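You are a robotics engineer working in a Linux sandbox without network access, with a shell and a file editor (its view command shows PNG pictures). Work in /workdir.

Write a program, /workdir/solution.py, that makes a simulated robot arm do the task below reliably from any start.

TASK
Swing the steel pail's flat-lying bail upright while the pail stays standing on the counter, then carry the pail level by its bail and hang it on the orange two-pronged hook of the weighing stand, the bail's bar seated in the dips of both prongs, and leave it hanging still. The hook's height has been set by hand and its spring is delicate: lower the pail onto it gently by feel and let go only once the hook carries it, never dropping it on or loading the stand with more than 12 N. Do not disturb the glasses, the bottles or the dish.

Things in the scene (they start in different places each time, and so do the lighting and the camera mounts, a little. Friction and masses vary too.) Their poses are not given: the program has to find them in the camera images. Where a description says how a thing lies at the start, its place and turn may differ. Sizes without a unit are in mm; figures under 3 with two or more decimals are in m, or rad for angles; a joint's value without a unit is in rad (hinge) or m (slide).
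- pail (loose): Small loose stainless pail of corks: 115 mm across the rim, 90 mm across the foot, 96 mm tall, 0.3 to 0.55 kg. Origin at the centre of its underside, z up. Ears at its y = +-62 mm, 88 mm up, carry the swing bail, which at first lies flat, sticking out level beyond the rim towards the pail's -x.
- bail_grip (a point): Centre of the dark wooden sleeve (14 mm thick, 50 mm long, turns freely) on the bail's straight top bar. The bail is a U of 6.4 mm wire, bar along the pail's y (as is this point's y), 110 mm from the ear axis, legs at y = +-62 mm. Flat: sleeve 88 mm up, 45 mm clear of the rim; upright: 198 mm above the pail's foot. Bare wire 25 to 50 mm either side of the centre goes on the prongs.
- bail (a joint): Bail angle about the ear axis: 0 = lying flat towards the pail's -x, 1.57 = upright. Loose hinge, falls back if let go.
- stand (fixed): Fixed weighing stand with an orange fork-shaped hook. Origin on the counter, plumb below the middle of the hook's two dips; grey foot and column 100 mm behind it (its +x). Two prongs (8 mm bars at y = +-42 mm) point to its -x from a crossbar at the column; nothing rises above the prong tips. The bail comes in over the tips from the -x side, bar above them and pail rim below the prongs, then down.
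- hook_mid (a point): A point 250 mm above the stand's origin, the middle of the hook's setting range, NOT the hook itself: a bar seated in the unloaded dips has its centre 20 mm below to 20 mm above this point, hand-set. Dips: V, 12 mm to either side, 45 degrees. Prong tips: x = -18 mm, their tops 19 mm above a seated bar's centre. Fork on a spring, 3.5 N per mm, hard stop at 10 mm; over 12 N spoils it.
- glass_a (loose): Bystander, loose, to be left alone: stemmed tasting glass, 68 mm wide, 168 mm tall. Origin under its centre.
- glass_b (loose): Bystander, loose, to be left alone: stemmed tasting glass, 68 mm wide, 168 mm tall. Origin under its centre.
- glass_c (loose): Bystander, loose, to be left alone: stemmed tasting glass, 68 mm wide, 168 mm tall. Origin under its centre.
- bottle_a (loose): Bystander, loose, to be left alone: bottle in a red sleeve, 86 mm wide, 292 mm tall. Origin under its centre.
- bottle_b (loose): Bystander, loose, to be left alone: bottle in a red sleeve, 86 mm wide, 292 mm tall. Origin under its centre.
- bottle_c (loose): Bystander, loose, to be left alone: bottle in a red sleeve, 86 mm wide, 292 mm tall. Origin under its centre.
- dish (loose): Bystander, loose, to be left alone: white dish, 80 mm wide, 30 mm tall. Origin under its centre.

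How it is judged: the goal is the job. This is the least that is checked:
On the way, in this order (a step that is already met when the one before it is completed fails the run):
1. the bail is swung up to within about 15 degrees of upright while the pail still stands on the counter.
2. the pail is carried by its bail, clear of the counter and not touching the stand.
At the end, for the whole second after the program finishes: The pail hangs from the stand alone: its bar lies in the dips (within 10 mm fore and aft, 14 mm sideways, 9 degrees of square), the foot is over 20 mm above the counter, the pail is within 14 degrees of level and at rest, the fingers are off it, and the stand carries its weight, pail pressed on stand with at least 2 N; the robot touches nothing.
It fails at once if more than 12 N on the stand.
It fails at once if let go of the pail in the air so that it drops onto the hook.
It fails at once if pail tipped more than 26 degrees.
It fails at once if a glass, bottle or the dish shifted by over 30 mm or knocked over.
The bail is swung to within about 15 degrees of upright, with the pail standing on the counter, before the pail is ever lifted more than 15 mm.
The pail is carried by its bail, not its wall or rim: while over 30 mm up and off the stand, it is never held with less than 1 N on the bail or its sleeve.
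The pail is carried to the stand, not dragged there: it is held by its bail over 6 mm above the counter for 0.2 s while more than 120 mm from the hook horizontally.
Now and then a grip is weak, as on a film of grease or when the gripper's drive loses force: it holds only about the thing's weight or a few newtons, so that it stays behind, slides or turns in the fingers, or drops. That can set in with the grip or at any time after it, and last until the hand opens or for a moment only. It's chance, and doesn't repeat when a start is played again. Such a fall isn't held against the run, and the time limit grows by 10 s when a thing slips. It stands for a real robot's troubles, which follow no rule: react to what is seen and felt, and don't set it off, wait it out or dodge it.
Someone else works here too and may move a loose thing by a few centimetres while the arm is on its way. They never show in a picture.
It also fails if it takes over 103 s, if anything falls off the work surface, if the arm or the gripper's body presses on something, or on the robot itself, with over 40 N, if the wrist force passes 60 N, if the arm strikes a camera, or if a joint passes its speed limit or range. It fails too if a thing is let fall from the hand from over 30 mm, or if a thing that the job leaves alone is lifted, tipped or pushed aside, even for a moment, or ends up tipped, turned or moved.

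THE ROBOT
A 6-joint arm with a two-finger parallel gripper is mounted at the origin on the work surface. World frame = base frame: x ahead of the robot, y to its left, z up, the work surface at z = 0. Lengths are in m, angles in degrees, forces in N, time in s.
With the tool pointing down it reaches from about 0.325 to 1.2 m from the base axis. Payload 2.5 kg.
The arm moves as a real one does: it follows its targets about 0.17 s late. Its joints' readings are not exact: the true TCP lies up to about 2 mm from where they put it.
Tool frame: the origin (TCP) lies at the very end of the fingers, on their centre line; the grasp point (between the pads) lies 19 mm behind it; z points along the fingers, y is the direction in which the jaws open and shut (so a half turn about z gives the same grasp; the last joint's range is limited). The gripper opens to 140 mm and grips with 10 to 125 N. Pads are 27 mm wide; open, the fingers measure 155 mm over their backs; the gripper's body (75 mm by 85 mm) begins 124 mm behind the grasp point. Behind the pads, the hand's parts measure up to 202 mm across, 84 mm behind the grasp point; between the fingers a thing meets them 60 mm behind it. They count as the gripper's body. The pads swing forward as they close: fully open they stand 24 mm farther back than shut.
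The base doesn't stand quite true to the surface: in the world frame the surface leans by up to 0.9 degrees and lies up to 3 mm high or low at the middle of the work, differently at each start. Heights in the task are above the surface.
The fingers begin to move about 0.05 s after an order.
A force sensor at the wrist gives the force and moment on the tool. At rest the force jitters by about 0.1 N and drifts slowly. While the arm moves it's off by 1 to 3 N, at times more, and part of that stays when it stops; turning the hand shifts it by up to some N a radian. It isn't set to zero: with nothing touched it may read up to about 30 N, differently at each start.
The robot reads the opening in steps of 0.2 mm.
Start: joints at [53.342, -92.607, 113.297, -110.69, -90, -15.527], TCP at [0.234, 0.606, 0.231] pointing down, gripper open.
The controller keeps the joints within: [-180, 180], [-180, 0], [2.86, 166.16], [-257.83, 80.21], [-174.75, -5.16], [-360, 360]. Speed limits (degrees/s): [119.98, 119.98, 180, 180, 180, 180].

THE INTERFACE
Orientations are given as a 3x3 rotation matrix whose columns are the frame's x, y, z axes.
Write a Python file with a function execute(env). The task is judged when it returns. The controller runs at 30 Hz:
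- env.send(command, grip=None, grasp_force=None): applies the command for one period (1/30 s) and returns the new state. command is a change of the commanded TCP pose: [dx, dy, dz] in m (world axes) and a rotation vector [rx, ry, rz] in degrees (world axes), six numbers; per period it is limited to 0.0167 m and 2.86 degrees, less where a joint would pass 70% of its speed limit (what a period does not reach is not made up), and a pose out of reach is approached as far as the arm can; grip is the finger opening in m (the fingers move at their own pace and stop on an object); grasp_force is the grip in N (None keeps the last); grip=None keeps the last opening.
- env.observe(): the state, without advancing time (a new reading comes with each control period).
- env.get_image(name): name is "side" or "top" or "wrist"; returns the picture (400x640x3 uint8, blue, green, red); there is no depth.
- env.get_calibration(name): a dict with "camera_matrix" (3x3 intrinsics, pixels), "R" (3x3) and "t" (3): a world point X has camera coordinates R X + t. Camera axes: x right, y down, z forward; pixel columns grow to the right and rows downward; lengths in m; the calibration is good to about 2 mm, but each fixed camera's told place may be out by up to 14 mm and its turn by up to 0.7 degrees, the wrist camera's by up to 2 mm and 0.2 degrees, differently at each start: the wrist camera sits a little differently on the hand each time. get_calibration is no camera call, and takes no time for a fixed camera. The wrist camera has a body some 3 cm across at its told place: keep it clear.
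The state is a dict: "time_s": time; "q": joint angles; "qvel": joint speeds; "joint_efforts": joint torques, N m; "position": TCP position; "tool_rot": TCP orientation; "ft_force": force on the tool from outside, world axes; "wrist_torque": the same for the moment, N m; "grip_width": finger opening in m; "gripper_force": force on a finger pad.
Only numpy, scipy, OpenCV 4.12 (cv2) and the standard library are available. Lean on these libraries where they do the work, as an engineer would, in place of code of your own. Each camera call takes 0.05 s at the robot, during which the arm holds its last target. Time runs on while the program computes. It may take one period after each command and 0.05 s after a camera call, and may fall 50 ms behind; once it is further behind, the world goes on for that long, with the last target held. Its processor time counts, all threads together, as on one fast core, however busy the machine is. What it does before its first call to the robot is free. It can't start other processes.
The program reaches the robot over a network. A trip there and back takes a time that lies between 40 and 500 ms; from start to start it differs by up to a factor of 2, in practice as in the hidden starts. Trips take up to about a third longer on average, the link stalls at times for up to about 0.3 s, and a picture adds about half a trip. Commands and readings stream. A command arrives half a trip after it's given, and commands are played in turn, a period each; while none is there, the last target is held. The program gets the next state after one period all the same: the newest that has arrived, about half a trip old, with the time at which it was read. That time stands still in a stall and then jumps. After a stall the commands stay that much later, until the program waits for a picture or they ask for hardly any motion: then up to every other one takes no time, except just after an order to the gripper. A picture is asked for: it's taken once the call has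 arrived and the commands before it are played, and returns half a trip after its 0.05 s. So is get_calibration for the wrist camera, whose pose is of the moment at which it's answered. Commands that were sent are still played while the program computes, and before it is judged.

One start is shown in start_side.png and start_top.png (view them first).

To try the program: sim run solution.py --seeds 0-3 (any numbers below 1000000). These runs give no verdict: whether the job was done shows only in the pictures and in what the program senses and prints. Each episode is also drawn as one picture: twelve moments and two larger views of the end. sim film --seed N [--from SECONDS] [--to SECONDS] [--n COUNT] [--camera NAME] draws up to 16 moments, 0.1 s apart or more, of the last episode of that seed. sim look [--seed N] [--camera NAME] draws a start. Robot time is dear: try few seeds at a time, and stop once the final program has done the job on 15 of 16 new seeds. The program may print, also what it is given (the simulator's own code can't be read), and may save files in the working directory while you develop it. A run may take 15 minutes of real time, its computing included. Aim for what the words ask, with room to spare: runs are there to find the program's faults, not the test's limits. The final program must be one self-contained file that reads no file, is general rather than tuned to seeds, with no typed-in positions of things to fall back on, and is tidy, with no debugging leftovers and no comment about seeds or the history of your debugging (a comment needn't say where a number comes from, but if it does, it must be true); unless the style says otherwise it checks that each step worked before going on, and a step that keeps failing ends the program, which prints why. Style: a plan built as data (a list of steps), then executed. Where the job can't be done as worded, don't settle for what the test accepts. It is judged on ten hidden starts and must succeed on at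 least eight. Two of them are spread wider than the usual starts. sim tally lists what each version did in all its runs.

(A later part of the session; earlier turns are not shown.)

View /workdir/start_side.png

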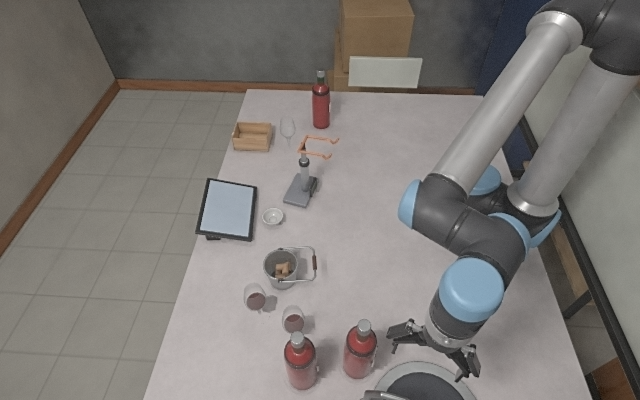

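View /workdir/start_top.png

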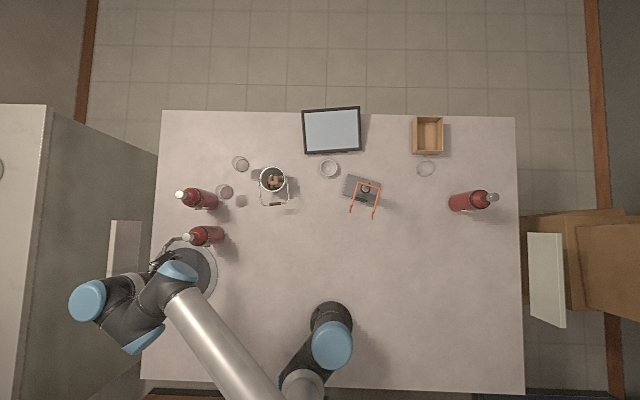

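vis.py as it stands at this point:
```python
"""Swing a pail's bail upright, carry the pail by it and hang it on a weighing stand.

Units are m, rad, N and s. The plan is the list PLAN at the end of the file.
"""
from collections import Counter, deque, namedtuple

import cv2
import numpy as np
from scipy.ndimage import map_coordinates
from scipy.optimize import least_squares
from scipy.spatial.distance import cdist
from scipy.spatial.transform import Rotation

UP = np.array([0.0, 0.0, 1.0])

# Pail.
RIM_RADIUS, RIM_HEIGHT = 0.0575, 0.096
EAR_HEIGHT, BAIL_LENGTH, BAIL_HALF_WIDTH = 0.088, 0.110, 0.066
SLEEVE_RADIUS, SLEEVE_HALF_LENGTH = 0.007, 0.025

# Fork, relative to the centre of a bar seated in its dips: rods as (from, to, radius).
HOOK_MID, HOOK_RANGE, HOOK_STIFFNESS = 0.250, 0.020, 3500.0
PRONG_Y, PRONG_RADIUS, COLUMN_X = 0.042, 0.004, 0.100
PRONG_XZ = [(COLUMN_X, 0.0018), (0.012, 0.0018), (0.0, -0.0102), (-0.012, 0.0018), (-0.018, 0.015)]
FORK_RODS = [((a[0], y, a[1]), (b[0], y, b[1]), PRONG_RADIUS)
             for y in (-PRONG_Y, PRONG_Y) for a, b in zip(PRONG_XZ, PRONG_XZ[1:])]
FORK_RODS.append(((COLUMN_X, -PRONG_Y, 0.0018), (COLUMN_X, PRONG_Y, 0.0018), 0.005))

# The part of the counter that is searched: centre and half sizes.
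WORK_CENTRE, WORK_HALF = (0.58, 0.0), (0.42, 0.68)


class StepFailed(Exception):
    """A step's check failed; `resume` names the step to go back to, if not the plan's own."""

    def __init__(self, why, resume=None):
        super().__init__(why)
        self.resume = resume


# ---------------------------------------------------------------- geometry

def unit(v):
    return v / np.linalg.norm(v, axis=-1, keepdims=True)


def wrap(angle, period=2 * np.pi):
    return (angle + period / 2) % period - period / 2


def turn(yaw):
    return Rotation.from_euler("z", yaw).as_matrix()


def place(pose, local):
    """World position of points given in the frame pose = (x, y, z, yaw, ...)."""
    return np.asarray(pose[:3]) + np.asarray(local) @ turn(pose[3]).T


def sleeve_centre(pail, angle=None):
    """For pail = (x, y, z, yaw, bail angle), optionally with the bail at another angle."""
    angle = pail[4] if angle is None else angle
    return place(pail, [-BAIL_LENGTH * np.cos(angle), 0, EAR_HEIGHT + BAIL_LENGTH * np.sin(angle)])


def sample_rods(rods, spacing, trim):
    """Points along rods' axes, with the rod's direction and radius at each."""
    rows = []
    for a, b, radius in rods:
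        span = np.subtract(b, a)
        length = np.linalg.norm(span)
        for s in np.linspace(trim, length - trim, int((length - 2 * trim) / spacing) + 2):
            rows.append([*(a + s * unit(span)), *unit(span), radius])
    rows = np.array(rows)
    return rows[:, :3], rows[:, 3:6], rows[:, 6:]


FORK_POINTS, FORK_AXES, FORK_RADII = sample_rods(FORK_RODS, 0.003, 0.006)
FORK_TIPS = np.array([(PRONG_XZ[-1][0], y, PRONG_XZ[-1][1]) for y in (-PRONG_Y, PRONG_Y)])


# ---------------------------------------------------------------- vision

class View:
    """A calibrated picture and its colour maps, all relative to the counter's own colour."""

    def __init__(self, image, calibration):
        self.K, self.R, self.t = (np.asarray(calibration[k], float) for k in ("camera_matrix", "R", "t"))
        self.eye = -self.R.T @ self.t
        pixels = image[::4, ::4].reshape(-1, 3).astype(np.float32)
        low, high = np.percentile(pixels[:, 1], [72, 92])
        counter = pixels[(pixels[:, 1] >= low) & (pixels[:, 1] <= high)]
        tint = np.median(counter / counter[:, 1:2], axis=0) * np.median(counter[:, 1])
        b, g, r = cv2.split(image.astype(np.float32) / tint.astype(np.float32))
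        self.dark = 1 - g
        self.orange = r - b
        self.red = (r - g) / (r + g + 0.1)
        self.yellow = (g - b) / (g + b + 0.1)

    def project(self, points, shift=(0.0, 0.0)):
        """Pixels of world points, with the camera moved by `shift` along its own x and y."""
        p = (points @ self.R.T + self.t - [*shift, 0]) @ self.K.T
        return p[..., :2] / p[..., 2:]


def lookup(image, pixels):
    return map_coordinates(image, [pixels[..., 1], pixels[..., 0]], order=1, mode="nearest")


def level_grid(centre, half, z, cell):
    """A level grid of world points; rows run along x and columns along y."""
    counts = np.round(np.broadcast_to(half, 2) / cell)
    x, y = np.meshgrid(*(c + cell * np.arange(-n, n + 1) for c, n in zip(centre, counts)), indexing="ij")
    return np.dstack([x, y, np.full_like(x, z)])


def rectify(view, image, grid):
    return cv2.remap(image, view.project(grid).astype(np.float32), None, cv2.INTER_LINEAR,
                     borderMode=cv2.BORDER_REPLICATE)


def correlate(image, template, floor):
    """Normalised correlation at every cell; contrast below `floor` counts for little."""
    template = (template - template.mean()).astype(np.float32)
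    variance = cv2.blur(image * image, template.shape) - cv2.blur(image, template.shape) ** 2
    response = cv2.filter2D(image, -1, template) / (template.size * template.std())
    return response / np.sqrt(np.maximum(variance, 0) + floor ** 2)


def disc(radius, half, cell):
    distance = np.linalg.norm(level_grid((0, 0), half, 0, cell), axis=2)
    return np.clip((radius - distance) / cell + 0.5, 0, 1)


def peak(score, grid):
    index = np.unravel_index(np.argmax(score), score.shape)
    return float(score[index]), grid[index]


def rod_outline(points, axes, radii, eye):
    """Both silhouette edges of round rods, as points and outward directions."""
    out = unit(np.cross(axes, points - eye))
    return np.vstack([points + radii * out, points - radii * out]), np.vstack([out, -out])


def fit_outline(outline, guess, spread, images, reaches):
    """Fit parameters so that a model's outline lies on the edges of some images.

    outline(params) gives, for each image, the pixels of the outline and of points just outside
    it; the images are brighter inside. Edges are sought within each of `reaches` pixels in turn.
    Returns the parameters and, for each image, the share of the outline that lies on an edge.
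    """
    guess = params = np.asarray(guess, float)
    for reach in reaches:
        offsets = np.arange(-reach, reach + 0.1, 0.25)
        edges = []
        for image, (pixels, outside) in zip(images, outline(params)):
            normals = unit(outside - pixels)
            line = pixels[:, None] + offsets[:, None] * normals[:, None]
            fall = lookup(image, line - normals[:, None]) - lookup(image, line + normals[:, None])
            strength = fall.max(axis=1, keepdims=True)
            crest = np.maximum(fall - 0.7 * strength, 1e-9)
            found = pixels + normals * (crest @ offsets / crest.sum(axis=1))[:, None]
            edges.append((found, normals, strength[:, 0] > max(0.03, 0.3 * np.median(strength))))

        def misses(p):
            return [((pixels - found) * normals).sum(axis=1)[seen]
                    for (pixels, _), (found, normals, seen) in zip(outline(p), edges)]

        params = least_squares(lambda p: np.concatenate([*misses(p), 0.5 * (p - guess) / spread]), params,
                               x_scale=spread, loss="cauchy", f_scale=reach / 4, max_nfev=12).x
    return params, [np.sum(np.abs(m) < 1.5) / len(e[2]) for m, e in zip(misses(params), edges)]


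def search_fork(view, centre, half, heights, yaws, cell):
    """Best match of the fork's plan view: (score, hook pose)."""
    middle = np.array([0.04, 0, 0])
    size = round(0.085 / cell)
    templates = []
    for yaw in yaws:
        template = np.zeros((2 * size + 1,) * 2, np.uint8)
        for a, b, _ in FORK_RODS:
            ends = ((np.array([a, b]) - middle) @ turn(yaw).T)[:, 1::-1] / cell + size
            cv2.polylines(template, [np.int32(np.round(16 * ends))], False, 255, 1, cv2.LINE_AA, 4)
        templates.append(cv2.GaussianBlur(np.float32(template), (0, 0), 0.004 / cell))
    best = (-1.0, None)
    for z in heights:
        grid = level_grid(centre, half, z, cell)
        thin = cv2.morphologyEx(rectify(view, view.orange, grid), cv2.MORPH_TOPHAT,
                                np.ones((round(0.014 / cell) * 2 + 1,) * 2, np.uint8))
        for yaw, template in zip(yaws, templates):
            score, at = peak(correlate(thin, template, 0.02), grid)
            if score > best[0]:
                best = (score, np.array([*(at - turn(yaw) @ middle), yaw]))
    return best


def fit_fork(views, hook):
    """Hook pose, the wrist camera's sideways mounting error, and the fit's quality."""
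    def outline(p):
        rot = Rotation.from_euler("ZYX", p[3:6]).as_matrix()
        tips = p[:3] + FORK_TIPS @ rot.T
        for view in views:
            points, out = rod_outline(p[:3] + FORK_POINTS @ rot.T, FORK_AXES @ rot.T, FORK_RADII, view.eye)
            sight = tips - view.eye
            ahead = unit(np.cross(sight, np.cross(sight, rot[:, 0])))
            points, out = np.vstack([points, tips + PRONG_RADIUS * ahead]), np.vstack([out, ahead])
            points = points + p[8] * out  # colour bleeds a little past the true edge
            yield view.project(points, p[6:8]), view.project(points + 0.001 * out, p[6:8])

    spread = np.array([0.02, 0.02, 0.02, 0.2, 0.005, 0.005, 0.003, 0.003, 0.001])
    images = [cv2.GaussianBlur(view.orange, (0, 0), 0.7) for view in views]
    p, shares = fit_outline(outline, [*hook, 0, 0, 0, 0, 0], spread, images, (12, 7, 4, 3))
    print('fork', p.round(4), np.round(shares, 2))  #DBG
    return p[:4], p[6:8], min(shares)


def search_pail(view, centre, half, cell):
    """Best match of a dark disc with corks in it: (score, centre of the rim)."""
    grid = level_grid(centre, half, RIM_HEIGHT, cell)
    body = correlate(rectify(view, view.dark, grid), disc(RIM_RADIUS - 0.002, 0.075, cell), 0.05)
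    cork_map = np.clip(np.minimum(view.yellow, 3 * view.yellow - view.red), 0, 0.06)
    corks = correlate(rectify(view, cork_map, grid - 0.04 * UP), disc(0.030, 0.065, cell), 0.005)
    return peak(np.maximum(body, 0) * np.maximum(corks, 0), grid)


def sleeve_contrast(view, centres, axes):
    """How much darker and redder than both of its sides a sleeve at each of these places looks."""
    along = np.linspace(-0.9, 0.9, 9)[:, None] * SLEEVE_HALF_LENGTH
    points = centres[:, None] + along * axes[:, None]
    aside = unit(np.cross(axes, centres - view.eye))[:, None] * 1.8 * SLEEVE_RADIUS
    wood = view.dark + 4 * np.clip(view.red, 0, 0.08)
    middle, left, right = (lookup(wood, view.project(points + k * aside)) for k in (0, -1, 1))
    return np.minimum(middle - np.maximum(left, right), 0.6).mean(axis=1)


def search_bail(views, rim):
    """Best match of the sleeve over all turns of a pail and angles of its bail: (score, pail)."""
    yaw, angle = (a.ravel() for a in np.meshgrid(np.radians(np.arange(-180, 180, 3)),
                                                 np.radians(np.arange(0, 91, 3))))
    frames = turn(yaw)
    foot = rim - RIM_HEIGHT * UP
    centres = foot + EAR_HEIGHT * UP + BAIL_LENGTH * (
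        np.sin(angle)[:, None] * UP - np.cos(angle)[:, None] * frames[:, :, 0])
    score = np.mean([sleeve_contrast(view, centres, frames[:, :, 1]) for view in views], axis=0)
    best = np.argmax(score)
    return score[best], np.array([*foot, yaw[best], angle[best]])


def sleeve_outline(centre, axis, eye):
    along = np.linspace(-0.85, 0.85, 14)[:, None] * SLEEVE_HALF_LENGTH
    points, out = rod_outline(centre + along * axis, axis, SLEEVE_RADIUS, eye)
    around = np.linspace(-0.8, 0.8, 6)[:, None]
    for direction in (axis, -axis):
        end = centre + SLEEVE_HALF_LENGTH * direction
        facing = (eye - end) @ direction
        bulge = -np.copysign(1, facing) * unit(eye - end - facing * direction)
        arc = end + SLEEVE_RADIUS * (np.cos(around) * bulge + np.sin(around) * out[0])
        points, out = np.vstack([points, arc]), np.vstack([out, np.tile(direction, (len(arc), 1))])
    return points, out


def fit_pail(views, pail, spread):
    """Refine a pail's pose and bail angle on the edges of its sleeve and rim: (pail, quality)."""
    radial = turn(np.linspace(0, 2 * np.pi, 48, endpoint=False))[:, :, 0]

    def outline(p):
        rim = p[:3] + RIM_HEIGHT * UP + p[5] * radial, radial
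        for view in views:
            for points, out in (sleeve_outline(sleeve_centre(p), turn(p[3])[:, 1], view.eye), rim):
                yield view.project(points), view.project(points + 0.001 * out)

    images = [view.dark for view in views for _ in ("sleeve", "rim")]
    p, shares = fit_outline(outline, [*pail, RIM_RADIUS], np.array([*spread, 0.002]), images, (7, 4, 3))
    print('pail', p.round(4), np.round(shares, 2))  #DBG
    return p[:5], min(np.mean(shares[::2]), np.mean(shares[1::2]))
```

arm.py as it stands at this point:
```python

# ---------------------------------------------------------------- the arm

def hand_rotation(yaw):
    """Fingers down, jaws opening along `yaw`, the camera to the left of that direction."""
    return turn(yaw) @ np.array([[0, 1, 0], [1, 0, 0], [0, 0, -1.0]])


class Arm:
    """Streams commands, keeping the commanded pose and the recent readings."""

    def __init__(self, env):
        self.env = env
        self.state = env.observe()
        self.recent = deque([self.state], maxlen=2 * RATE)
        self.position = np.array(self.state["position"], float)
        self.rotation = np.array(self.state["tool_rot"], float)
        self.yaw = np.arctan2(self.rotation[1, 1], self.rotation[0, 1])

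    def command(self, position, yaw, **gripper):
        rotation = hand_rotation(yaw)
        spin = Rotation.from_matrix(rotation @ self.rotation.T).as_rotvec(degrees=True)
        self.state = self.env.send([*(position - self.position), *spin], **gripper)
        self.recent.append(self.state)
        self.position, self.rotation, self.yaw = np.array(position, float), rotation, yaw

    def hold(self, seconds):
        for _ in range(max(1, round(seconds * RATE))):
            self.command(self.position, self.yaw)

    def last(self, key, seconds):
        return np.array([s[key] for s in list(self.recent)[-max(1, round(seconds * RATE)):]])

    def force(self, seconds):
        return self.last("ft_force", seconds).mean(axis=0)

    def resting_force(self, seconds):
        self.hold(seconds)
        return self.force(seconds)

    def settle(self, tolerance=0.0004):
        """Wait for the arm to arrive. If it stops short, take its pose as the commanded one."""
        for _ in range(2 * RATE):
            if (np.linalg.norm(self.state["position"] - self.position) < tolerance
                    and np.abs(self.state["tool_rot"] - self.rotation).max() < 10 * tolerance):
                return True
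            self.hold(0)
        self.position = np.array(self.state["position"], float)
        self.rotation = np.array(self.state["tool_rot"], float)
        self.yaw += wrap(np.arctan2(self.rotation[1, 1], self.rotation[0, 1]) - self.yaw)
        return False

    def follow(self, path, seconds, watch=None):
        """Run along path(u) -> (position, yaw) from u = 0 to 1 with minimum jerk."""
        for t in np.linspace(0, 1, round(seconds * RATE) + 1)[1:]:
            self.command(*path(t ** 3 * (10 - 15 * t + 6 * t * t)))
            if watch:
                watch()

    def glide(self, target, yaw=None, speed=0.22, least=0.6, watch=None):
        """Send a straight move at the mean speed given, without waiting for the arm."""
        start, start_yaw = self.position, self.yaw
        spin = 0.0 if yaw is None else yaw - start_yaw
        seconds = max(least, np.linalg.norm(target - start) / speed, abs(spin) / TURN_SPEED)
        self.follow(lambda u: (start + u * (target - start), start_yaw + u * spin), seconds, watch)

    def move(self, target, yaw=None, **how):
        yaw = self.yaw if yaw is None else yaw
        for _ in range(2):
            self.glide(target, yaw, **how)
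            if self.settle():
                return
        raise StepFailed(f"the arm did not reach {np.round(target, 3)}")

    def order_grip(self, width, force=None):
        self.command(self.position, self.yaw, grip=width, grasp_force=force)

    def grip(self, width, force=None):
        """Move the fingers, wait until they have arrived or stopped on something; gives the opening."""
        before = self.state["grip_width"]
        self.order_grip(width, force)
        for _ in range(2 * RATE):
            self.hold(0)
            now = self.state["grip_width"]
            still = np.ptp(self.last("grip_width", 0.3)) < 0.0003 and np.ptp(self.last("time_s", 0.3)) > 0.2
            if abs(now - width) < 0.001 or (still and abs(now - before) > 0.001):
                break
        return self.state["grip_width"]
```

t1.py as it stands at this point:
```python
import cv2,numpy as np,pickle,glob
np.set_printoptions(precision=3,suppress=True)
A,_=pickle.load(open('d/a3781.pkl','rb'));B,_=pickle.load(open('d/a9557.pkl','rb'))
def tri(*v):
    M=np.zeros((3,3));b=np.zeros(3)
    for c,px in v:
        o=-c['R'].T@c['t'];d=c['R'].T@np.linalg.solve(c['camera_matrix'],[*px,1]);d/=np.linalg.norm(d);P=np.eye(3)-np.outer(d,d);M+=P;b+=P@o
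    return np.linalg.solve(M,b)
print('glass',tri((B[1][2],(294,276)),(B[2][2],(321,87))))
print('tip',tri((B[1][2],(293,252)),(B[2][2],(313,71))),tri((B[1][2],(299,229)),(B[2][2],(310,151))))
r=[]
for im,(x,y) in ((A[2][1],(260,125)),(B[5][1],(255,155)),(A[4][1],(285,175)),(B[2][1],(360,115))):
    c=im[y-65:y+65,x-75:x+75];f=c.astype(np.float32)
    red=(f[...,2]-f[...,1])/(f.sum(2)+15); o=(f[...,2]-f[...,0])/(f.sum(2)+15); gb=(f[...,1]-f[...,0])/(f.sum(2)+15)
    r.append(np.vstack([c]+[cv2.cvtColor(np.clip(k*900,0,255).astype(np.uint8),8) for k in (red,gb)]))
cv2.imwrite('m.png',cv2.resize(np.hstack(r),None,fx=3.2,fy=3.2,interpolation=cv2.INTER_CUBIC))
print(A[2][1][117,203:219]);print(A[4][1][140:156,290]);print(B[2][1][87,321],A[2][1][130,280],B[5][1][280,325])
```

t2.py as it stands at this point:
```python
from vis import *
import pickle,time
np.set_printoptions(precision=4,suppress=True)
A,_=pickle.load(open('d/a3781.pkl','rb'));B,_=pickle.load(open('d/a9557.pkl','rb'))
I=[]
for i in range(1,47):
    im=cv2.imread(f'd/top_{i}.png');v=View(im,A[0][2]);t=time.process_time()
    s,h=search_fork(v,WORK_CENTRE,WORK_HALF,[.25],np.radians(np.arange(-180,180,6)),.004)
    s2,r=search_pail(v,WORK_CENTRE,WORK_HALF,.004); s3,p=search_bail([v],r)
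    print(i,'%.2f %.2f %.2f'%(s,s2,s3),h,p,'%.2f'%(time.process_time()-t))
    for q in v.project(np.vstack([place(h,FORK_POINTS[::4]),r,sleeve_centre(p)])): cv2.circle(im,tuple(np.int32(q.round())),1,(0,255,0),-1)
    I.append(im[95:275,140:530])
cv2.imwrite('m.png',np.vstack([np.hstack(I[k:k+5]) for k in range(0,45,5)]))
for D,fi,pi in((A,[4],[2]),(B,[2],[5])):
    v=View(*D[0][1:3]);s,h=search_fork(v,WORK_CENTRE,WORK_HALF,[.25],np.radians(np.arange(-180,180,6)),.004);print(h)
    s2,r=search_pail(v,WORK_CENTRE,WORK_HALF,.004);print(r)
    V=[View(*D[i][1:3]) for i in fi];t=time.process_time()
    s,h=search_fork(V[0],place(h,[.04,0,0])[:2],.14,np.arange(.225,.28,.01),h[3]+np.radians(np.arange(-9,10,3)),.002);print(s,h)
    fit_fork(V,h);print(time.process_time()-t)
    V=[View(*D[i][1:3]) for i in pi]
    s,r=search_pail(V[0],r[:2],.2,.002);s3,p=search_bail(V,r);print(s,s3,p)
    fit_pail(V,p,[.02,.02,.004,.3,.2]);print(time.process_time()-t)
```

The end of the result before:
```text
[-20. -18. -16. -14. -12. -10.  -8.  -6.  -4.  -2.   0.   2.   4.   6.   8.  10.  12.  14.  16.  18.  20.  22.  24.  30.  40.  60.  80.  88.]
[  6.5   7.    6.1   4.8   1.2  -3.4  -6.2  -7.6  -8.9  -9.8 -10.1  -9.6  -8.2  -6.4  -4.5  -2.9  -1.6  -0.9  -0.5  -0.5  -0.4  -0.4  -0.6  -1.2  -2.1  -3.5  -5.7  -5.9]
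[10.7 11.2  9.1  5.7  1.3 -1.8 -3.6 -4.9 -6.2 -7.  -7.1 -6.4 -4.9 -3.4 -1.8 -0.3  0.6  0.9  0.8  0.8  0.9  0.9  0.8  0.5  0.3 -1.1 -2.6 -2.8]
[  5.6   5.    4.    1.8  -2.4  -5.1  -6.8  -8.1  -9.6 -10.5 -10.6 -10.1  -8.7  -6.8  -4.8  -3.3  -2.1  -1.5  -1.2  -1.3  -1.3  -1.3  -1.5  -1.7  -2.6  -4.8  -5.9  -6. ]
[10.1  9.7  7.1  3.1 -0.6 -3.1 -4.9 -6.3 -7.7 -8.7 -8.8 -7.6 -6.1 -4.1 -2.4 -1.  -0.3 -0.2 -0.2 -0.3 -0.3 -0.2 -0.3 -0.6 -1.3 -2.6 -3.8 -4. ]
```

```bash
cd /workdir; python3 - <<'E'
s=open('vis.py').read()
s=s.replace("[(COLUMN_X, 0.0018), (0.012","[(COLUMN_X, -0.0042), (0.012").replace("((COLUMN_X, -PRONG_Y, 0.0018), (COLUMN_X, PRONG_Y, 0.0018), 0.005)","((COLUMN_X, -PRONG_Y, -0.0042), (COLUMN_X, PRONG_Y, -0.0042), 0.005)")
s=s.replace('''RIM_RADIUS, RIM_HEIGHT = 0.0575, 0.096
EAR_HEIGHT, BAIL_LENGTH, BAIL_HALF_WIDTH = 0.088, 0.110, 0.066
''','''MOUTH_RADIUS, RIM_HEIGHT, PAIL_OUTER_RADIUS = 0.0523, 0.096, 0.066
EAR_HEIGHT, EAR_Y, BAIL_LENGTH = 0.088, 0.062, 0.110
UPRIGHT = np.pi / 2
''')
s=s.replace('''# The part of the counter''','''# Bystanders.
BOTTLE_RADIUS, GLASS_RADIUS, GLASS_BOWL_HEIGHT = 0.043, 0.034, 0.115

# The part of the counter''')
s=s.replace('''(0.42, 0.68)
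''','''(0.42, 0.68)

# Robot.
RATE = 30
NEAREST_REACH = 0.335
TURN_SPEED = 0.75
GRASP_DEPTH = 0.019
TRAVEL_HEIGHT = 0.34  # fingertips above the bottles and the fork
OPEN, LOOSE, EMPTY = 0.050, 0.018, 0.005  # openings: clear of the sleeve, round it, without it
LIGHT_GRIP, FIRM_GRIP = 20.0, 60.0
''')
a=s.index('def search_pail');b=s.index('def sleeve_outline')
s=s[:a]+'''def ring_match(dark, radius, cell, floor):
    """At every cell, the share of a circle about it along which the picture is darker inside."""
    offsets = level_grid((0, 0), radius + 3 * cell, 0, cell)
    distance = np.linalg.norm(offsets, axis=2) + 1e-9
    band = np.exp(-((distance - radius) / cell) ** 2)
    slopes = np.gradient(cv2.GaussianBlur(dark, (0, 0), 0.7))
    steepness = np.hypot(*slopes) + floor
    return -sum(cv2.filter2D(slope / steepness, -1, band * offsets[..., k] / distance)
                for k, slope in enumerate(slopes)) / band.sum()


def search_pail(view, centre, half, cell, foot=0.0):
    """Best match of a dark round mouth with corks in it: (score, the pail's origin)."""
    grid = level_grid(centre, half, foot + RIM_HEIGHT, cell)
    dark = rectify(view, view.dark, grid)
    cork_map = np.clip(np.minimum(view.yellow, 3 * view.yellow - view.red), 0, 0.06)
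    cues = [correlate(dark, disc(MOUTH_RADIUS, 0.075, cell), 0.05),
            ring_match(dark, MOUTH_RADIUS, cell, 0.02),
            correlate(rectify(view, cork_map, grid - 0.04 * UP), disc(0.030, 0.065, cell), 0.005)]
    return peak(np.cbrt(np.prod(np.maximum(cues, 0), axis=0)), grid - RIM_HEIGHT * UP)


def sleeve_contrast(view, centres, axes):
    """How much darker and redder than both of its sides a sleeve at each of these places looks."""
    along = np.linspace(-0.9, 0.9, 9)[:, None] * SLEEVE_HALF_LENGTH
    points = centres[:, None] + along * axes[:, None]
    aside = unit(np.cross(axes, centres - view.eye))[:, None] * 1.8 * SLEEVE_RADIUS
    middle, left, right = (lookup(view.wood, view.project(points + k * aside)) for k in (0, -1, 1))
    return np.clip(middle - np.maximum(left, right), 0, 0.6).mean(axis=1)


def wire_contrast(view, wires):
    """How well the picture's edges run along each of these polylines."""
    gy, gx = np.gradient(view.dark)
    pixels = view.project(wires)
    xx, xy, yy = (lookup(cv2.GaussianBlur(product, (0, 0), 1.5), (pixels[:, 1:] + pixels[:, :-1]) / 2)
                  for product in (gx * gx, gx * gy, gy * gy))
    dx, dy = np.moveaxis(unit(np.diff(pixels, axis=1)), -1, 0)
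    across_less_along = (xx - yy) * (dy * dy - dx * dx) - 4 * xy * dx * dy
    return (across_less_along / (xx + yy + 0.03 ** 2)).mean(axis=1)


def search_bail(view, foot):
    """Best match of the bail over all turns of the pail and all bail angles: (score, pail)."""
    yaw, angle = (a.ravel() for a in np.meshgrid(np.radians(np.arange(-180, 180, 3)),
                                                 np.radians(np.r_[0, 24:91:3])))
    ahead, bar = turn(yaw)[:, :, 0], turn(yaw)[:, :, 1]
    leg = BAIL_LENGTH * (np.sin(angle)[:, None] * UP - np.cos(angle)[:, None] * ahead)
    pivot = foot + EAR_HEIGHT * UP
    side = np.linspace(0.2, 0.9, 6)
    out = np.r_[side, np.ones(11), side[::-1]][:, None]
    across = EAR_Y * np.r_[-np.ones(6), np.linspace(-0.8, 0.8, 11), np.ones(6)][:, None]
    score = (sleeve_contrast(view, pivot + leg, bar)
             + wire_contrast(view, pivot + out * leg[:, None] + across * bar[:, None]))
    best = np.argmax(score)
    return score[best], np.array([*foot, yaw[best], angle[best]])


'''+s[b:]
a=s.index('def fit_pail')
s=s[:a]+'''def fit_pail(views, pail):
    """Refine a pail's pose and bail angle on the edges of its sleeve and mouth: (pail, quality)."""
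    radial = turn(np.linspace(0, 2 * np.pi, 48, endpoint=False))[:, :, 0]

    def outline(p):
        mouth = p[:3] + RIM_HEIGHT * UP + p[5] * radial, radial
        for view in views:
            for points, out in (sleeve_outline(sleeve_centre(p), turn(p[3])[:, 1], view.eye), mouth):
                yield view.project(points), view.project(points + 0.001 * out)

    lies_flat = pail[4] < 0.2
    spread = np.array([0.02, 0.02, 0.002, 0.2, 0.003 if lies_flat else 0.2, 0.001])
    images = [image for view in views for image in (view.wood, view.dark)]
    p, shares = fit_outline(outline, [*pail, MOUTH_RADIUS], spread, images, (5, 3, 2))
    print('pail', p.round(4), np.round(shares, 2))  #DBG
    return p[:5], np.mean(shares)


def measure_pail(view, near, foot=0.0):
    """The pail in one wrist picture, or None."""
    body_score, origin = search_pail(view, near[:2], 0.2, 0.002, foot)
    bail_score, pail = search_bail(view, origin)
    print('search %.2f %.2f' % (body_score, bail_score), end=' ')  #DBG
    pail, quality = fit_pail([view], pail)
    return pail if body_score > 0.35 and bail_score > 0.3 and quality > 0.5 else None


def strongest(score, grid, threshold, apart):
    """Places of all peaks above the threshold that lie at least `apart` from a stronger one."""
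    found = []
    while score.max() > threshold:
        found.append(peak(score, grid)[1][:2])
        print('  peak %.2f' % score.max(), found[-1], end='')  #DBG
        score = np.where(np.linalg.norm(grid[..., :2] - found[-1], axis=2) < apart, 0, score)
    print()  #DBG
    return np.reshape(found, (-1, 2))


def search_bottles(views):
    """Places above which every view shows red from the counter up to a bottle's shoulder."""
    grid = level_grid(WORK_CENTRE, WORK_HALF, 0, 0.006)
    red = [np.mean([rectify(view, np.float32(view.red > 0.10 + 0.5 * np.abs(view.yellow)), grid + z * UP)
                    for z in np.linspace(0.01, 0.20, 6)], axis=0) for view in views]
    footprint = disc(BOTTLE_RADIUS, BOTTLE_RADIUS, 0.006)
    score = cv2.filter2D(np.prod(red, axis=0), -1, footprint / footprint.sum())
    return strongest(score, grid, 0.2, 1.9 * BOTTLE_RADIUS)


def search_glasses(top, wrist_views, taken):
    """Places where the views agree on a round outline of a glass's size, away from those `taken`."""
    cell = 0.004
    grid = level_grid(WORK_CENTRE, WORK_HALF, GLASS_BOWL_HEIGHT, cell)
    total, count = 0.0, 0.0
    for view in (top, *wrist_views):
        height, width = view.dark.shape
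        last_row = height if view is top else height / 2  # the fingers fill a wrist picture's lower half
        pixels = view.project(grid)
        visible = np.all((pixels > 10) & (pixels < (width - 10, last_row)), axis=2)
        total += visible * ring_match(rectify(view, view.dark, grid), GLASS_RADIUS, cell, 0.01)
        count += visible
    free = cdist(grid[..., :2].reshape(-1, 2), taken).min(axis=1).reshape(grid.shape[:2]) > 0.07
    return strongest(free * total / np.maximum(count, 1), grid, 0.45, 2 * GLASS_RADIUS)

'''
s=s.replace("""        self.yellow = (g - b) / (g + b + 0.1)
""","""        self.yellow = (g - b) / (g + b + 0.1)
        self.wood = self.dark + 3 * np.clip(self.red, 0, 0.12)
""")
open('vis.py','w').write(s)
s=open('arm.py').read()
s=s.replace("tolerance=0.0004","tolerance=0.001").replace("""            if (np.linalg.norm(self.state["position"] - self.position) < tolerance
""","""            if (np.linalg.norm(self.last("position", 0.1) - self.position, axis=1).max() < tolerance
""")
open('arm.py','w').write(s)
E
cat > job.py <<'E'

# ---------------------------------------------------------------- the job

class Job:
    """What is known about the scene, and the steps that act on it."""

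    def __init__(self, env):
        self.env = env
        self.arm = Arm(env)
        self.hook = self.pail = self.bottles = self.glasses = None
        self.top_view, self.hook_views, self.pail_view = None, [], None
        self.camera_shift = np.zeros(2)
        self.empty_force = self.weight = self.sleeve_mark = None

    # -- helpers

    def look(self, camera="wrist"):
        image = self.env.get_image(camera)
        calibration = dict(self.env.get_calibration(camera))
        if camera == "wrist":
            calibration["t"] = calibration["t"] - np.r_[self.camera_shift, 0]
        return View(image, calibration)

    def travel(self, above, yaw):
        xy = above[:2] * max(1, (NEAREST_REACH + 0.02) / np.linalg.norm(above[:2]))
        self.arm.move(np.r_[xy, TRAVEL_HEIGHT], yaw, least=0.9)

    def squared_to(self, yaw):
        """The hand's nearest yaw at which its jaws open along this direction."""
        return self.arm.yaw + wrap(yaw - self.arm.yaw, np.pi)

    def grasp_yaw(self):
        """Of the two ways to take the sleeve, the nearer one unless the camera needs the other."""
        near = self.squared_to(self.pail[3])
        options = [near, near - np.copysign(np.pi, near + np.pi / 2)]
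        tall = np.vstack([place(self.hook, FORK_POINTS)[:, :2], self.bottles])
        cameras = [place([*sleeve_centre(self.pail), yaw], [0, 0.085, 0])[:2] for yaw in options]
        return options[np.argmax(np.minimum(cdist(cameras, tall).min(axis=1), 0.075))]

    def over_hook(self, ahead, above):
        """Where the fingertips go to hold the bar this far ahead of and above the dips."""
        return place(self.hook, [ahead, 0, above - GRASP_DEPTH])

    def check_held(self):
        if self.arm.state["grip_width"] < EMPTY:
            raise StepFailed("the sleeve is not between the fingers", resume="back off")

    def update_pail(self):
        """Look at the pail again; gives how far its sleeve is from where it was last seen."""
        view = self.look()
        pail = measure_pail(view, self.pail)
        if pail is None:
            raise StepFailed("the wrist camera does not see a standing pail")
        moved = np.linalg.norm((sleeve_centre(pail) - sleeve_centre(self.pail))[:2])
        if self.pail_view and max(moved, np.linalg.norm((pail - self.pail)[:2])) < 0.003:
            pail, _ = fit_pail([self.pail_view, view], pail)
        else:
            self.pail_view = view
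        self.pail = pail
        return moved

    def sleeve_height(self):
        """Height of the held sleeve above the fingertips, from where the camera sees its near end."""
        view = self.look()
        tips, along = np.asarray(self.arm.state["position"]), self.arm.rotation[:, 0]

        def outline(height):
            points, out = sleeve_outline(tips + height * UP, along, view.eye)
            end = points[out @ along > 0.9]
            yield view.project(end), view.project(end + 0.001 * along)

        height, _ = fit_outline(outline, [GRASP_DEPTH], np.array([0.1]), [view.wood], (10, 4))
        print('sleeve height', height, _)  #DBG
        return height[0]

    def slippage(self):
        return self.sleeve_mark - self.sleeve_height()

    def carry_path(self, end, end_yaw):
        """The shortest level curve to `end` that keeps well clear of everything: (path, length)."""
        start, start_yaw = self.arm.position, self.arm.yaw

        def curve(u, control):
            return (1 - u) ** 2 * start + 2 * u * (1 - u) * control + u ** 2 * end

        def gap(points, things, radius):
            if not len(things):
                return np.inf
            return cdist(points.reshape(-1, 2), things[:, :2]).min(axis=1).reshape(points.shape[:2]) - radius

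        u = np.linspace(0, 1, 31)
        controls = level_grid((start + end)[:2] / 2, 0.36, start[2], 0.03).reshape(-1, 1, 3)
        xy = curve(u[:, None], controls)[..., :2]
        bar = turn(start_yaw + u * (end_yaw - start_yaw))[:, :2, 1]
        fork = place(self.hook, np.vstack([FORK_POINTS[::5], FORK_TIPS]))
        gaps = [gap(xy, self.bottles, PAIL_OUTER_RADIUS + BOTTLE_RADIUS),
                gap(xy, self.glasses, PAIL_OUTER_RADIUS + GLASS_RADIUS),
                gap(xy, place(self.hook, [[COLUMN_X, 0, 0]]), PAIL_OUTER_RADIUS + 0.05),
                gap(xy, fork, 0.035), gap(xy + EAR_Y * bar, fork, 0.01), gap(xy - EAR_Y * bar, fork, 0.01)]
        crowding = sum(np.exp(-g / 0.015) for g in gaps).mean(axis=1)
        length = np.linalg.norm(np.diff(xy, axis=1), axis=2).sum(axis=1)
        too_near_base = np.maximum(NEAREST_REACH + 0.01 - np.linalg.norm(xy, axis=2).min(axis=1), 0)
        run_up_lacking = np.maximum(0.14 - np.linalg.norm(xy - self.hook[:2], axis=2).max(axis=1), 0)
        best = np.argmin(length + 3 * crowding + 100 * (too_near_base + run_up_lacking))
        print('path', start, controls[best, 0], end, np.array([np.min(g[best]) if np.ndim(g) else 9 for g in gaps]))  #DBG
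        return lambda u: (curve(u, controls[best, 0]), start_yaw + u * (end_yaw - start_yaw)), length[best]

    def hanging_pail(self):
        """The pail, if the wrist camera sees its bar lying square in the dips; else None."""
        pail = measure_pail(self.look(), self.hook, self.hook[2] - EAR_HEIGHT - BAIL_LENGTH)
        if pail is None:
            return None
        off = (sleeve_centre(pail) - self.hook[:3]) @ turn(self.hook[3])
        skew = wrap(pail[3] - self.hook[3], np.pi)
        print('HANG', off * 1000, np.degrees(skew))  #DBG
        return pail if np.all(np.abs(off) < (0.006, 0.012, 0.012)) and abs(skew) < 0.12 else None

    # -- steps

    def survey(self):
        self.top_view = self.look("top")
        self.bottles = search_bottles([self.top_view, self.look("side")])
        fork_score, self.hook = search_fork(self.top_view, WORK_CENTRE, WORK_HALF, [HOOK_MID],
                                            np.radians(np.arange(-180, 180, 6)), 0.004)
        pail_score, origin = search_pail(self.top_view, WORK_CENTRE, WORK_HALF, 0.004)
        _, self.pail = search_bail(self.top_view, origin)
        print('survey', fork_score, self.hook, pail_score, self.pail)  #DBG
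        if fork_score < 0.5 or pail_score < 0.35:
            raise StepFailed("the top camera does not show both the fork and the pail")

    def rise(self):
        self.arm.grip(OPEN, LIGHT_GRIP)
        self.arm.move(np.r_[self.arm.position[:2], TRAVEL_HEIGHT], speed=0.15, least=0.8)

    def measure_hook(self):
        """Three views of the fork, one with the hand half turned to show the camera's mounting error."""
        self.camera_shift = np.zeros(2)
        self.hook_views = []
        middle, yaw = place(self.hook, [0.04, 0, 0]), wrap(self.hook[3], np.pi)
        for x, y, half_turns in ((0.0, 0.11, 1), (0.09, -0.06, 0), (-0.09, -0.11, 0)):
            self.travel(place([*middle, yaw], [x, y, 0]), yaw - half_turns * np.pi)
            self.hook_views.append(self.look())
        score, rough = search_fork(self.hook_views[0], middle[:2], 0.14,
                                   HOOK_MID + HOOK_RANGE * np.linspace(-1.5, 1.5, 7),
                                   self.hook[3] + np.radians(np.arange(-9, 10, 3)), 0.002)
        hook, shift, quality = fit_fork(self.hook_views, rough)
        if score < 0.5 or quality < 0.6:
            raise StepFailed("the fork does not fit the wrist pictures")
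        self.hook, self.camera_shift = hook, shift

    def check_room(self):
        taken = np.vstack([self.bottles, self.pail[:2], place(self.hook, [COLUMN_X, 0, 0])[:2]])
        self.glasses = search_glasses(self.top_view, self.hook_views, taken)
        nearest = cdist(self.glasses, [self.hook[:2]]).min(initial=np.inf)
        print('nearest glass', nearest)  #DBG
        if nearest < GLASS_RADIUS + 0.045:
            raise StepFailed(f"a glass stands {1000 * nearest:.0f} mm from the hook's plumb line, "
                             "where the pail would hang")

    def find_pail(self):
        self.pail_view = None
        self.travel(sleeve_centre(self.pail), self.grasp_yaw())
        self.update_pail()

    def reach_sleeve(self):
        """Come straight down round the sleeve, following the pail if it has been moved."""
        yaw = self.grasp_yaw()
        sideways = np.linalg.norm((sleeve_centre(self.pail) - self.arm.position)[:2])
        if sideways > 0.03 or abs(yaw - self.arm.yaw) > 0.2:
            self.travel(sleeve_centre(self.pail), yaw)
        for _ in range(4):
            self.arm.move(sleeve_centre(self.pail) + 0.03 * UP, self.squared_to(self.pail[3]), speed=0.15)
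            if self.update_pail() > 0.005:
                continue
            self.arm.move(sleeve_centre(self.pail) - GRASP_DEPTH * UP, self.squared_to(self.pail[3]), speed=0.05)
            if self.update_pail() < 0.004:
                return
        raise StepFailed("the pail keeps moving")

    def take_sleeve(self):
        self.arm.grip(LOOSE)
        width = self.arm.grip(0.0, LIGHT_GRIP)
        if not 0.009 < width < 0.017:
            raise StepFailed(f"the fingers closed to {1000 * width:.1f} mm, which is not the sleeve")

    def swing_bail(self):
        """Lift the bail halfway, then push it on with loose fingers, which cannot lift or press the pail."""
        def swing(start, stop):
            self.arm.follow(lambda u: (sleeve_centre(self.pail, start + u * (stop - start)) + offset, self.arm.yaw),
                            0.4 + 1.4 * abs(stop - start))
            self.arm.settle()

        offset = self.arm.position - sleeve_centre(self.pail)
        halfway = max(self.pail[4], UPRIGHT / 2)
        swing(self.pail[4], halfway)
        self.check_held()
        self.arm.grip(LOOSE)
        swing(halfway, UPRIGHT + (LOOSE / 2 - SLEEVE_RADIUS) / BAIL_LENGTH)
        self.pail[4] = UPRIGHT

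    def grip_upright(self):
        self.arm.move(np.r_[self.arm.position[:2], sleeve_centre(self.pail)[2] - GRASP_DEPTH], speed=0.03, least=0.2)
        self.empty_force = self.arm.resting_force(0.4)
        self.arm.grip(0.0, FIRM_GRIP)
        self.check_held()
        self.sleeve_mark = self.sleeve_height()

    def lift(self):
        """Raise the pail just off the counter and weigh it; set it down again if the grip is poor."""
        standing = self.arm.position
        self.arm.move(standing + 0.012 * UP, least=0.9, watch=self.check_held)
        self.weight = (self.empty_force - self.arm.resting_force(0.5))[2]
        self.check_held()
        slipped = self.slippage()
        print('weight', self.weight, slipped, self.arm.state['gripper_force'])  #DBG
        if self.weight < 2.0 or slipped > 0.004:
            self.arm.move(standing + np.clip(slipped, 0, 0.012) * UP)
            self.arm.grip(LOOSE + 0.008)
            raise StepFailed(f"poor grip: {self.weight:.1f} N lifted, {1000 * slipped:.0f} mm slipped",
                             resume="grip the upright bail")

    def carry(self):
        ahead, aside, _ = (self.arm.position - self.hook[:3]) @ turn(self.hook[3])
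        if ahead > -0.04 and abs(aside) < PRONG_Y + PAIL_OUTER_RADIUS + 0.01:  # out from under the fork
            self.arm.move(self.arm.position - turn(self.hook[3]) @ [ahead + 0.06, 0, 0],
                          speed=0.06, least=1.5, watch=self.check_held)
        self.arm.glide(self.arm.position + 0.04 * UP, least=0.9, watch=self.check_held)
        gate = np.r_[self.over_hook(-0.06, 0)[:2], self.arm.position[2]]
        yaw = self.squared_to(self.hook[3])
        path, length = self.carry_path(gate, yaw)
        self.arm.follow(path, max(2.5, length / 0.11), self.check_held)
        if not self.arm.settle():
            self.arm.move(gate, yaw, speed=0.04, watch=self.check_held)

    def bring_over_dips(self):
        """Pass over the tips so high that the bar clears them even if it slides down the pads."""
        self.arm.move(self.over_hook(-0.06, 0.042), least=1.1, watch=self.check_held)
        self.arm.move(self.over_hook(0.0, 0.042), least=1.7, watch=self.check_held)

    def lower_by_feel(self):
        """Creep down until the hook carries the pail, letting the dips' flanks centre the bar."""
        arm = self.arm
        seat = self.over_hook(0.0, max(self.slippage(), 0))[2]
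        hanging = arm.resting_force(0.5)
        sag = arm.position[2] - arm.state["position"][2]
        deadline = arm.state["time_s"] + 30
        while arm.force(0.15)[2] - hanging[2] < 0.6 * self.weight:
            self.check_held()
            if arm.position[2] < seat - 0.015 or arm.state["time_s"] > deadline:
                raise StepFailed("the hook was not felt where it was seen")
            # Never command past the depth at which the spring would take 8 N, however late readings are.
            load = max(arm.state["ft_force"][2] - hanging[2], 0)
            floor = arm.state["position"][2] + sag - (8.0 - load) / HOOK_STIFFNESS
            speed = np.interp(arm.position[2] - seat, [0.003, 0.007], [0.0025, 0.008])
            arm.command(arm.position - np.clip(arm.position[2] - floor, 0, speed / RATE) * UP, arm.yaw)
        print('touch', (arm.position[2] - seat) * 1000)  #DBG
        for _ in range(12):
            arm.hold(0.3)
            arm.settle()
            excess = arm.resting_force(0.3) - hanging - (self.weight + 0.5) * UP
            print('excess', excess, (arm.position[2] - seat) * 1000)  #DBG
            self.check_held()
            if abs(excess[2]) < 0.5 and np.linalg.norm(excess[:2]) < 1.0:
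                return
            arm.glide(arm.position + np.clip(excess / (8000, 8000, HOOK_STIFFNESS), -0.001, 0.001), least=0.2)
        raise StepFailed("the hook does not take the pail's weight evenly")

    def let_go(self):
        self.arm.order_grip(0.0, 10.0)
        self.arm.hold(0.3)
        for width in np.linspace(self.arm.state["grip_width"], LOOSE, RATE // 2):
            self.arm.order_grip(width)
        if self.arm.grip(OPEN) < OPEN - 0.005:
            raise StepFailed("the fingers did not open")

    def confirm_hanging(self):
        before = self.hanging_pail()
        for _ in range(8):
            self.arm.hold(0.2)
            now = self.hanging_pail()
            if before is None and now is None:
                raise StepFailed("the pail is not seen hanging in the dips")
            if before is not None and now is not None and np.linalg.norm((now - before)[:2]) < 0.001:
                return
            before = now
        raise StepFailed("the pail does not come to rest", resume="confirm that it hangs still")

    def back_off(self):
        """After losing the pail: clear the hand and note where to look for it."""
        self.pail = np.array([*self.arm.position[:2], 0, self.arm.yaw, UPRIGHT])
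        self.rise()


Step = namedtuple("Step", "name action on_failure tries")

PLAN = [
    Step("survey the counter", Job.survey, "survey the counter", 3),
    Step("rise", Job.rise, "rise", 2),
    Step("measure the hook", Job.measure_hook, "measure the hook", 2),
    Step("check the room under the hook", Job.check_room, None, 1),
    Step("back off", Job.rise, "back off", 2),
    Step("find the pail", Job.find_pail, "back off", 3),
    Step("reach round the sleeve", Job.reach_sleeve, "back off", 3),
    Step("take the sleeve", Job.take_sleeve, "back off", 3),
    Step("swing the bail upright", Job.swing_bail, "back off", 3),
    Step("grip the upright bail", Job.grip_upright, "back off", 3),
    Step("lift and weigh", Job.lift, "back off", 4),
    Step("carry to the stand", Job.carry, "carry to the stand", 3),
    Step("bring the bar over the dips", Job.bring_over_dips, "bring the bar over the dips", 3),
    Step("lower by feel", Job.lower_by_feel, "lower by feel", 3),
    Step("let go", Job.let_go, "let go", 2),
    Step("withdraw", Job.rise, "withdraw", 2),
    Step("confirm that it hangs still", Job.confirm_hanging, "back off", 2),
]


def execute(env):
    job = Job(env)
    names = [step.name for step in PLAN]
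    failures = Counter()
    index = 0
    while index < len(PLAN):
        step = PLAN[index]
        print('== %.1f' % env.observe()['time_s'], step.name)  #DBG
        try:
            step.action(job)
            index += 1
        except StepFailed as failure:
            failures[step.name] += 1
            if failures[step.name] >= step.tries:
                print(f"Giving up at '{step.name}': {failure}.")
                return
            resume = failure.resume or step.on_failure
            print(f"'{step.name}' failed: {failure}. Going on from '{resume}'.")
            index = names.index(resume)
    print("The pail hangs on the hook.")
E
cat > mk.sh <<'E'
cat vis.py arm.py job.py rec.py > dev.py; cat vis.py arm.py job.py | grep -v '#DBG' > solution.py
E
sh mk.sh
cat > t5.py <<'E'
from vis import *
import pickle
np.set_printoptions(precision=4,suppress=True,linewidth=200)
for f,near in(('r13781',[.52,.27]),('r43175',[.5,-.26])):
    D,L=pickle.load(open(f'd/{f}.pkl','rb'));V=[View(*d[1:3]) for d in D]
    b=search_bottles(V[:2]);search_glasses(V[0],V[2:5],np.vstack([b,near]))
    for i in (6,7,8,9,10,11,14,15): measure_pail(V[i],np.array(near))
D,L=pickle.load(open(f'd/a9557.pkl','rb'));V=[View(*d[1:3]) for d in D];b=search_bottles(V[:2]);search_glasses(V[0],V[2:6],b)
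for i in range(1,47):
    v=View(cv2.imread(f'd/top_{i}.png'),D[0][2]);s,o=search_pail(v,WORK_CENTRE,WORK_HALF,.004);print(i,'%.2f'%s,*search_bail(v,o))
E
python3 t5.py
```

```text
  peak 0.79 [ 0.55  -0.546]  peak 0.64 [0.46  0.564]  peak 0.51 [0.544 0.612]  peak 0.33 [ 0.556 -0.63 ]  peak 0.31 [ 0.538 -0.462]
  peak 0.78 [0.648 0.408]  peak 0.76 [0.604 0.504]  peak 0.68 [0.624 0.324]  peak 0.62 [0.572 0.42 ]  peak 0.56 [0.492 0.18 ]  peak 0.54 [0.168 0.604]  peak 0.51 [0.428 0.496]  peak 0.51 [0.396 0.416]  peak 0.51 [ 0.668 -0.004]  peak 0.46 [0.188 0.348]  peak 0.45 [0.268 0.66 ]
search 0.79 1.39 pail [ 0.5237  0.2754 -0.001  -0.1645 -0.0003  0.0521] [1.   0.98]
search 0.70 1.21 pail [ 0.5398  0.2655 -0.0011 -0.1632 -0.0201  0.052 ] [1.   0.96]
search 0.65 1.09 pail [ 0.5398  0.2655 -0.0009 -0.1699 -0.002   0.0519] [0.95 0.96]
search 0.58 1.09 pail [ 0.5401  0.2701  0.002  -0.1406 -0.0007  0.0526] [0.8 0.6]
search 0.69 1.23 pail [ 0.5398  0.2686 -0.0013 -0.1402 -0.0003  0.0545] [0.92 0.73]
search 0.68 1.30 pail [ 0.5399  0.2686 -0.0009 -0.142  -0.0002  0.0544] [0.92 0.71]
search 0.71 1.26 pail [ 0.5403  0.2701  0.004  -0.1458 -0.001   0.0528] [0.85 0.71]
search 0.77 1.42 pail [ 0.5408  0.2665 -0.     -0.1649 -0.0007  0.0522] [1.   0.81]
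  peak 0.86 [ 0.562 -0.528]  peak 0.67 [0.4   0.534]  peak 0.52 [0.532 0.6  ]  peak 0.35 [ 0.568 -0.612]  peak 0.27 [ 0.532 -0.45 ]
  peak 0.75 [0.68  0.376]  peak 0.71 [0.576 0.488]  peak 0.64 [0.36  0.464]  peak 0.59 [0.524 0.424]  peak 0.54 [ 0.88  -0.132]  peak 0.53 [ 0.584 -0.264]  peak 0.51 [0.492 0.52 ]  peak 0.51 [0.284 0.42 ]  peak 0.50 [0.176 0.596]  peak 0.48 [0.176 0.68 ]  peak 0.48 [0.632 0.32 ]  peak 0.47 [ 0.776 -0.36 ]  peak 0.46 [ 0.888 -0.368]  peak 0.45 [ 0.784 -0.108]  peak 0.45 [ 0.488 -0.352]
search 0.80 1.31 pail [ 0.559  -0.2599 -0.0054  0.2183 -0.0003  0.0521] [1.   0.98]
search 0.77 1.37 pail [ 0.5459 -0.2378 -0.0044  0.2185 -0.002   0.0521] [1. 1.]
search 0.73 1.20 pail [ 0.5455 -0.2376 -0.0033  0.234  -0.0785  0.0519] [1.   0.98]
search 0.66 1.11 pail [ 0.5452 -0.2352 -0.0041  0.2309 -0.0013  0.0538] [0.88 0.54]
search 0.69 1.00 pail [ 0.5739 -0.2292 -0.0061  0.2635  1.3464  0.0526] [0.88 0.83]
search 0.68 0.72 pail [ 0.5726 -0.2269  0.0081  0.1713  1.3582  0.0501] [0.6  0.83]
search 0.71 0.84 pail [ 0.4275 -0.2417 -0.0103 -2.6561  1.5402  0.0526] [0.9  0.88]
search 0.74 0.82 pail [ 0.427  -0.2416 -0.0015  0.2888  1.572   0.0515] [0.7  0.96]
  peak 0.79 [ 0.598 -0.564]  peak 0.49 [0.406 0.54 ]  peak 0.47 [0.52 0.57]  peak 0.34 [ 0.568 -0.486]  peak 0.24 [ 0.604 -0.648]
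  peak 0.60 [ 0.756 -0.392]  peak 0.53 [0.668 0.288]  peak 0.52 [ 0.528 -0.268]  peak 0.49 [0.584 0.34 ]  peak 0.46 [ 0.864 -0.428]
1 0.77 1.1386447148168128 [ 0.504  -0.284   0.      0.4189  0.    ]
2 0.77 0.9730584235320426 [ 0.524   0.304   0.     -0.1571  0.    ]
3 0.77 1.0863524671142144 [ 0.56   -0.268   0.      0.1571  0.    ]
4 0.77 1.3207601067464239 [ 0.616   0.176   0.     -0.6807  0.    ]
5 0.79 1.0851984650043718 [ 0.456  -0.264   0.     -0.3142  0.    ]
6 0.78 1.23244902853664 [ 0.488  0.104  0.    -0.576  0.   ]
7 0.76 0.9589765146576025 [ 0.568   0.156   0.     -0.0524  0.    ]
8 0.77 1.1923869056160061 [0.6    0.336  0.     0.0524 0.    ]
9 0.75 0.9465337823207778 [ 0.516  -0.1     0.      0.5236  0.    ]
10 0.76 1.16136477199455 [ 0.524   0.128   0.     -0.5236  0.4189]
11 0.75 0.986731827819133 [ 0.44    0.284   0.     -0.4712  0.    ]
12 0.75 0.9650045348543195 [ 0.508   0.26    0.     -0.1571  0.    ]
13 0.77 0.9623871501729548 [ 0.544  -0.144   0.     -0.0524  0.    ]
14 0.78 0.9190371244088504 [ 0.484  -0.252   0.     -0.0524  0.    ]
15 0.77 0.9938487734705133 [ 0.544   0.204   0.     -0.5236  0.    ]
16 0.73 0.9709507872814569 [ 0.628  -0.112   0.      0.1047  0.    ]
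17 0.76 1.2661859435784406 [ 0.624   0.156   0.     -0.1047  0.    ]
18 0.77 1.2080162543398656 [ 0.628 -0.144  0.    -0.576  0.   ]
19 0.77 0.9301365611125401 [ 0.596  -0.06    0.     -0.3665  0.    ]
20 0.72 1.0825549544193571 [ 0.54   -0.256   0.      0.0524  0.    ]
21 0.76 1.0158731807162447 [ 0.492   0.156   0.     -0.4189  0.    ]
22 0.80 1.1938607675971622 [ 0.544  -0.124   0.     -0.0524  0.    ]
23 0.77 0.8695559049641886 [ 0.592   0.272   0.     -0.3665  0.    ]
24 0.79 1.0448747680407038 [ 0.464 -0.256  0.     0.     0.   ]
25 0.78 1.0058349761745977 [ 0.548   0.064   0.     -0.0524  0.    ]
26 0.76 1.1570125470552988 [ 0.628   0.116   0.     -0.1047  0.    ]
27 0.76 0.8040118277019477 [ 0.568   0.284   0.     -0.3142  0.    ]
28 0.72 1.0313940518757003 [ 0.508   0.316   0.     -0.1047  0.    ]
29 0.77 1.031910820761064 [ 0.548   0.128   0.     -0.1047  0.    ]
30 0.78 0.9705833362407843 [0.424  0.32   0.     0.1571 0.    ]
31 0.71 1.1208412951511995 [ 0.58   -0.152   0.      0.0524  0.    ]
32 0.76 1.041922404007443 [ 0.552  -0.18    0.     -0.1047  0.    ]
33 0.75 1.2379099766261392 [ 0.636  -0.14    0.     -0.1571  0.    ]
34 0.78 1.0969595299822146 [ 0.512   0.332   0.     -0.0524  0.    ]
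35 0.75 1.2793658303931816 [ 0.404  -0.344   0.      0.0524  0.    ]
36 0.79 0.6627005472614229 [ 0.492   0.188   0.     -0.3142  0.    ]
37 0.78 0.8981450661881792 [ 0.568  -0.184   0.      0.2094  0.    ]
38 0.78 1.0425531581232388 [0.568  0.284  0.     0.3142 0.    ]
39 0.63 1.0416861982471644 [ 0.6    -0.2     0.     -0.0524  0.    ]
40 0.77 1.2835922214569386 [ 0.56   -0.164   0.     -0.6283  0.    ]
41 0.71 0.6858719821876302 [0.568  0.18   0.     0.1047 0.    ]
42 0.76 0.9043101327158826 [0.668  0.2    0.     0.0524 0.    ]
43 0.77 1.278270443066999 [0.524  0.152  0.     0.3142 0.    ]
44 0.73 1.1406463512512748 [0.512 0.096 0.    0.576 0.   ]
45 0.76 1.1762521787388553 [0.532  0.076  0.     0.1047 0.    ]
46 0.78 1.260556023980203 [0.552 0.084 0.    0.    0.   ]
```

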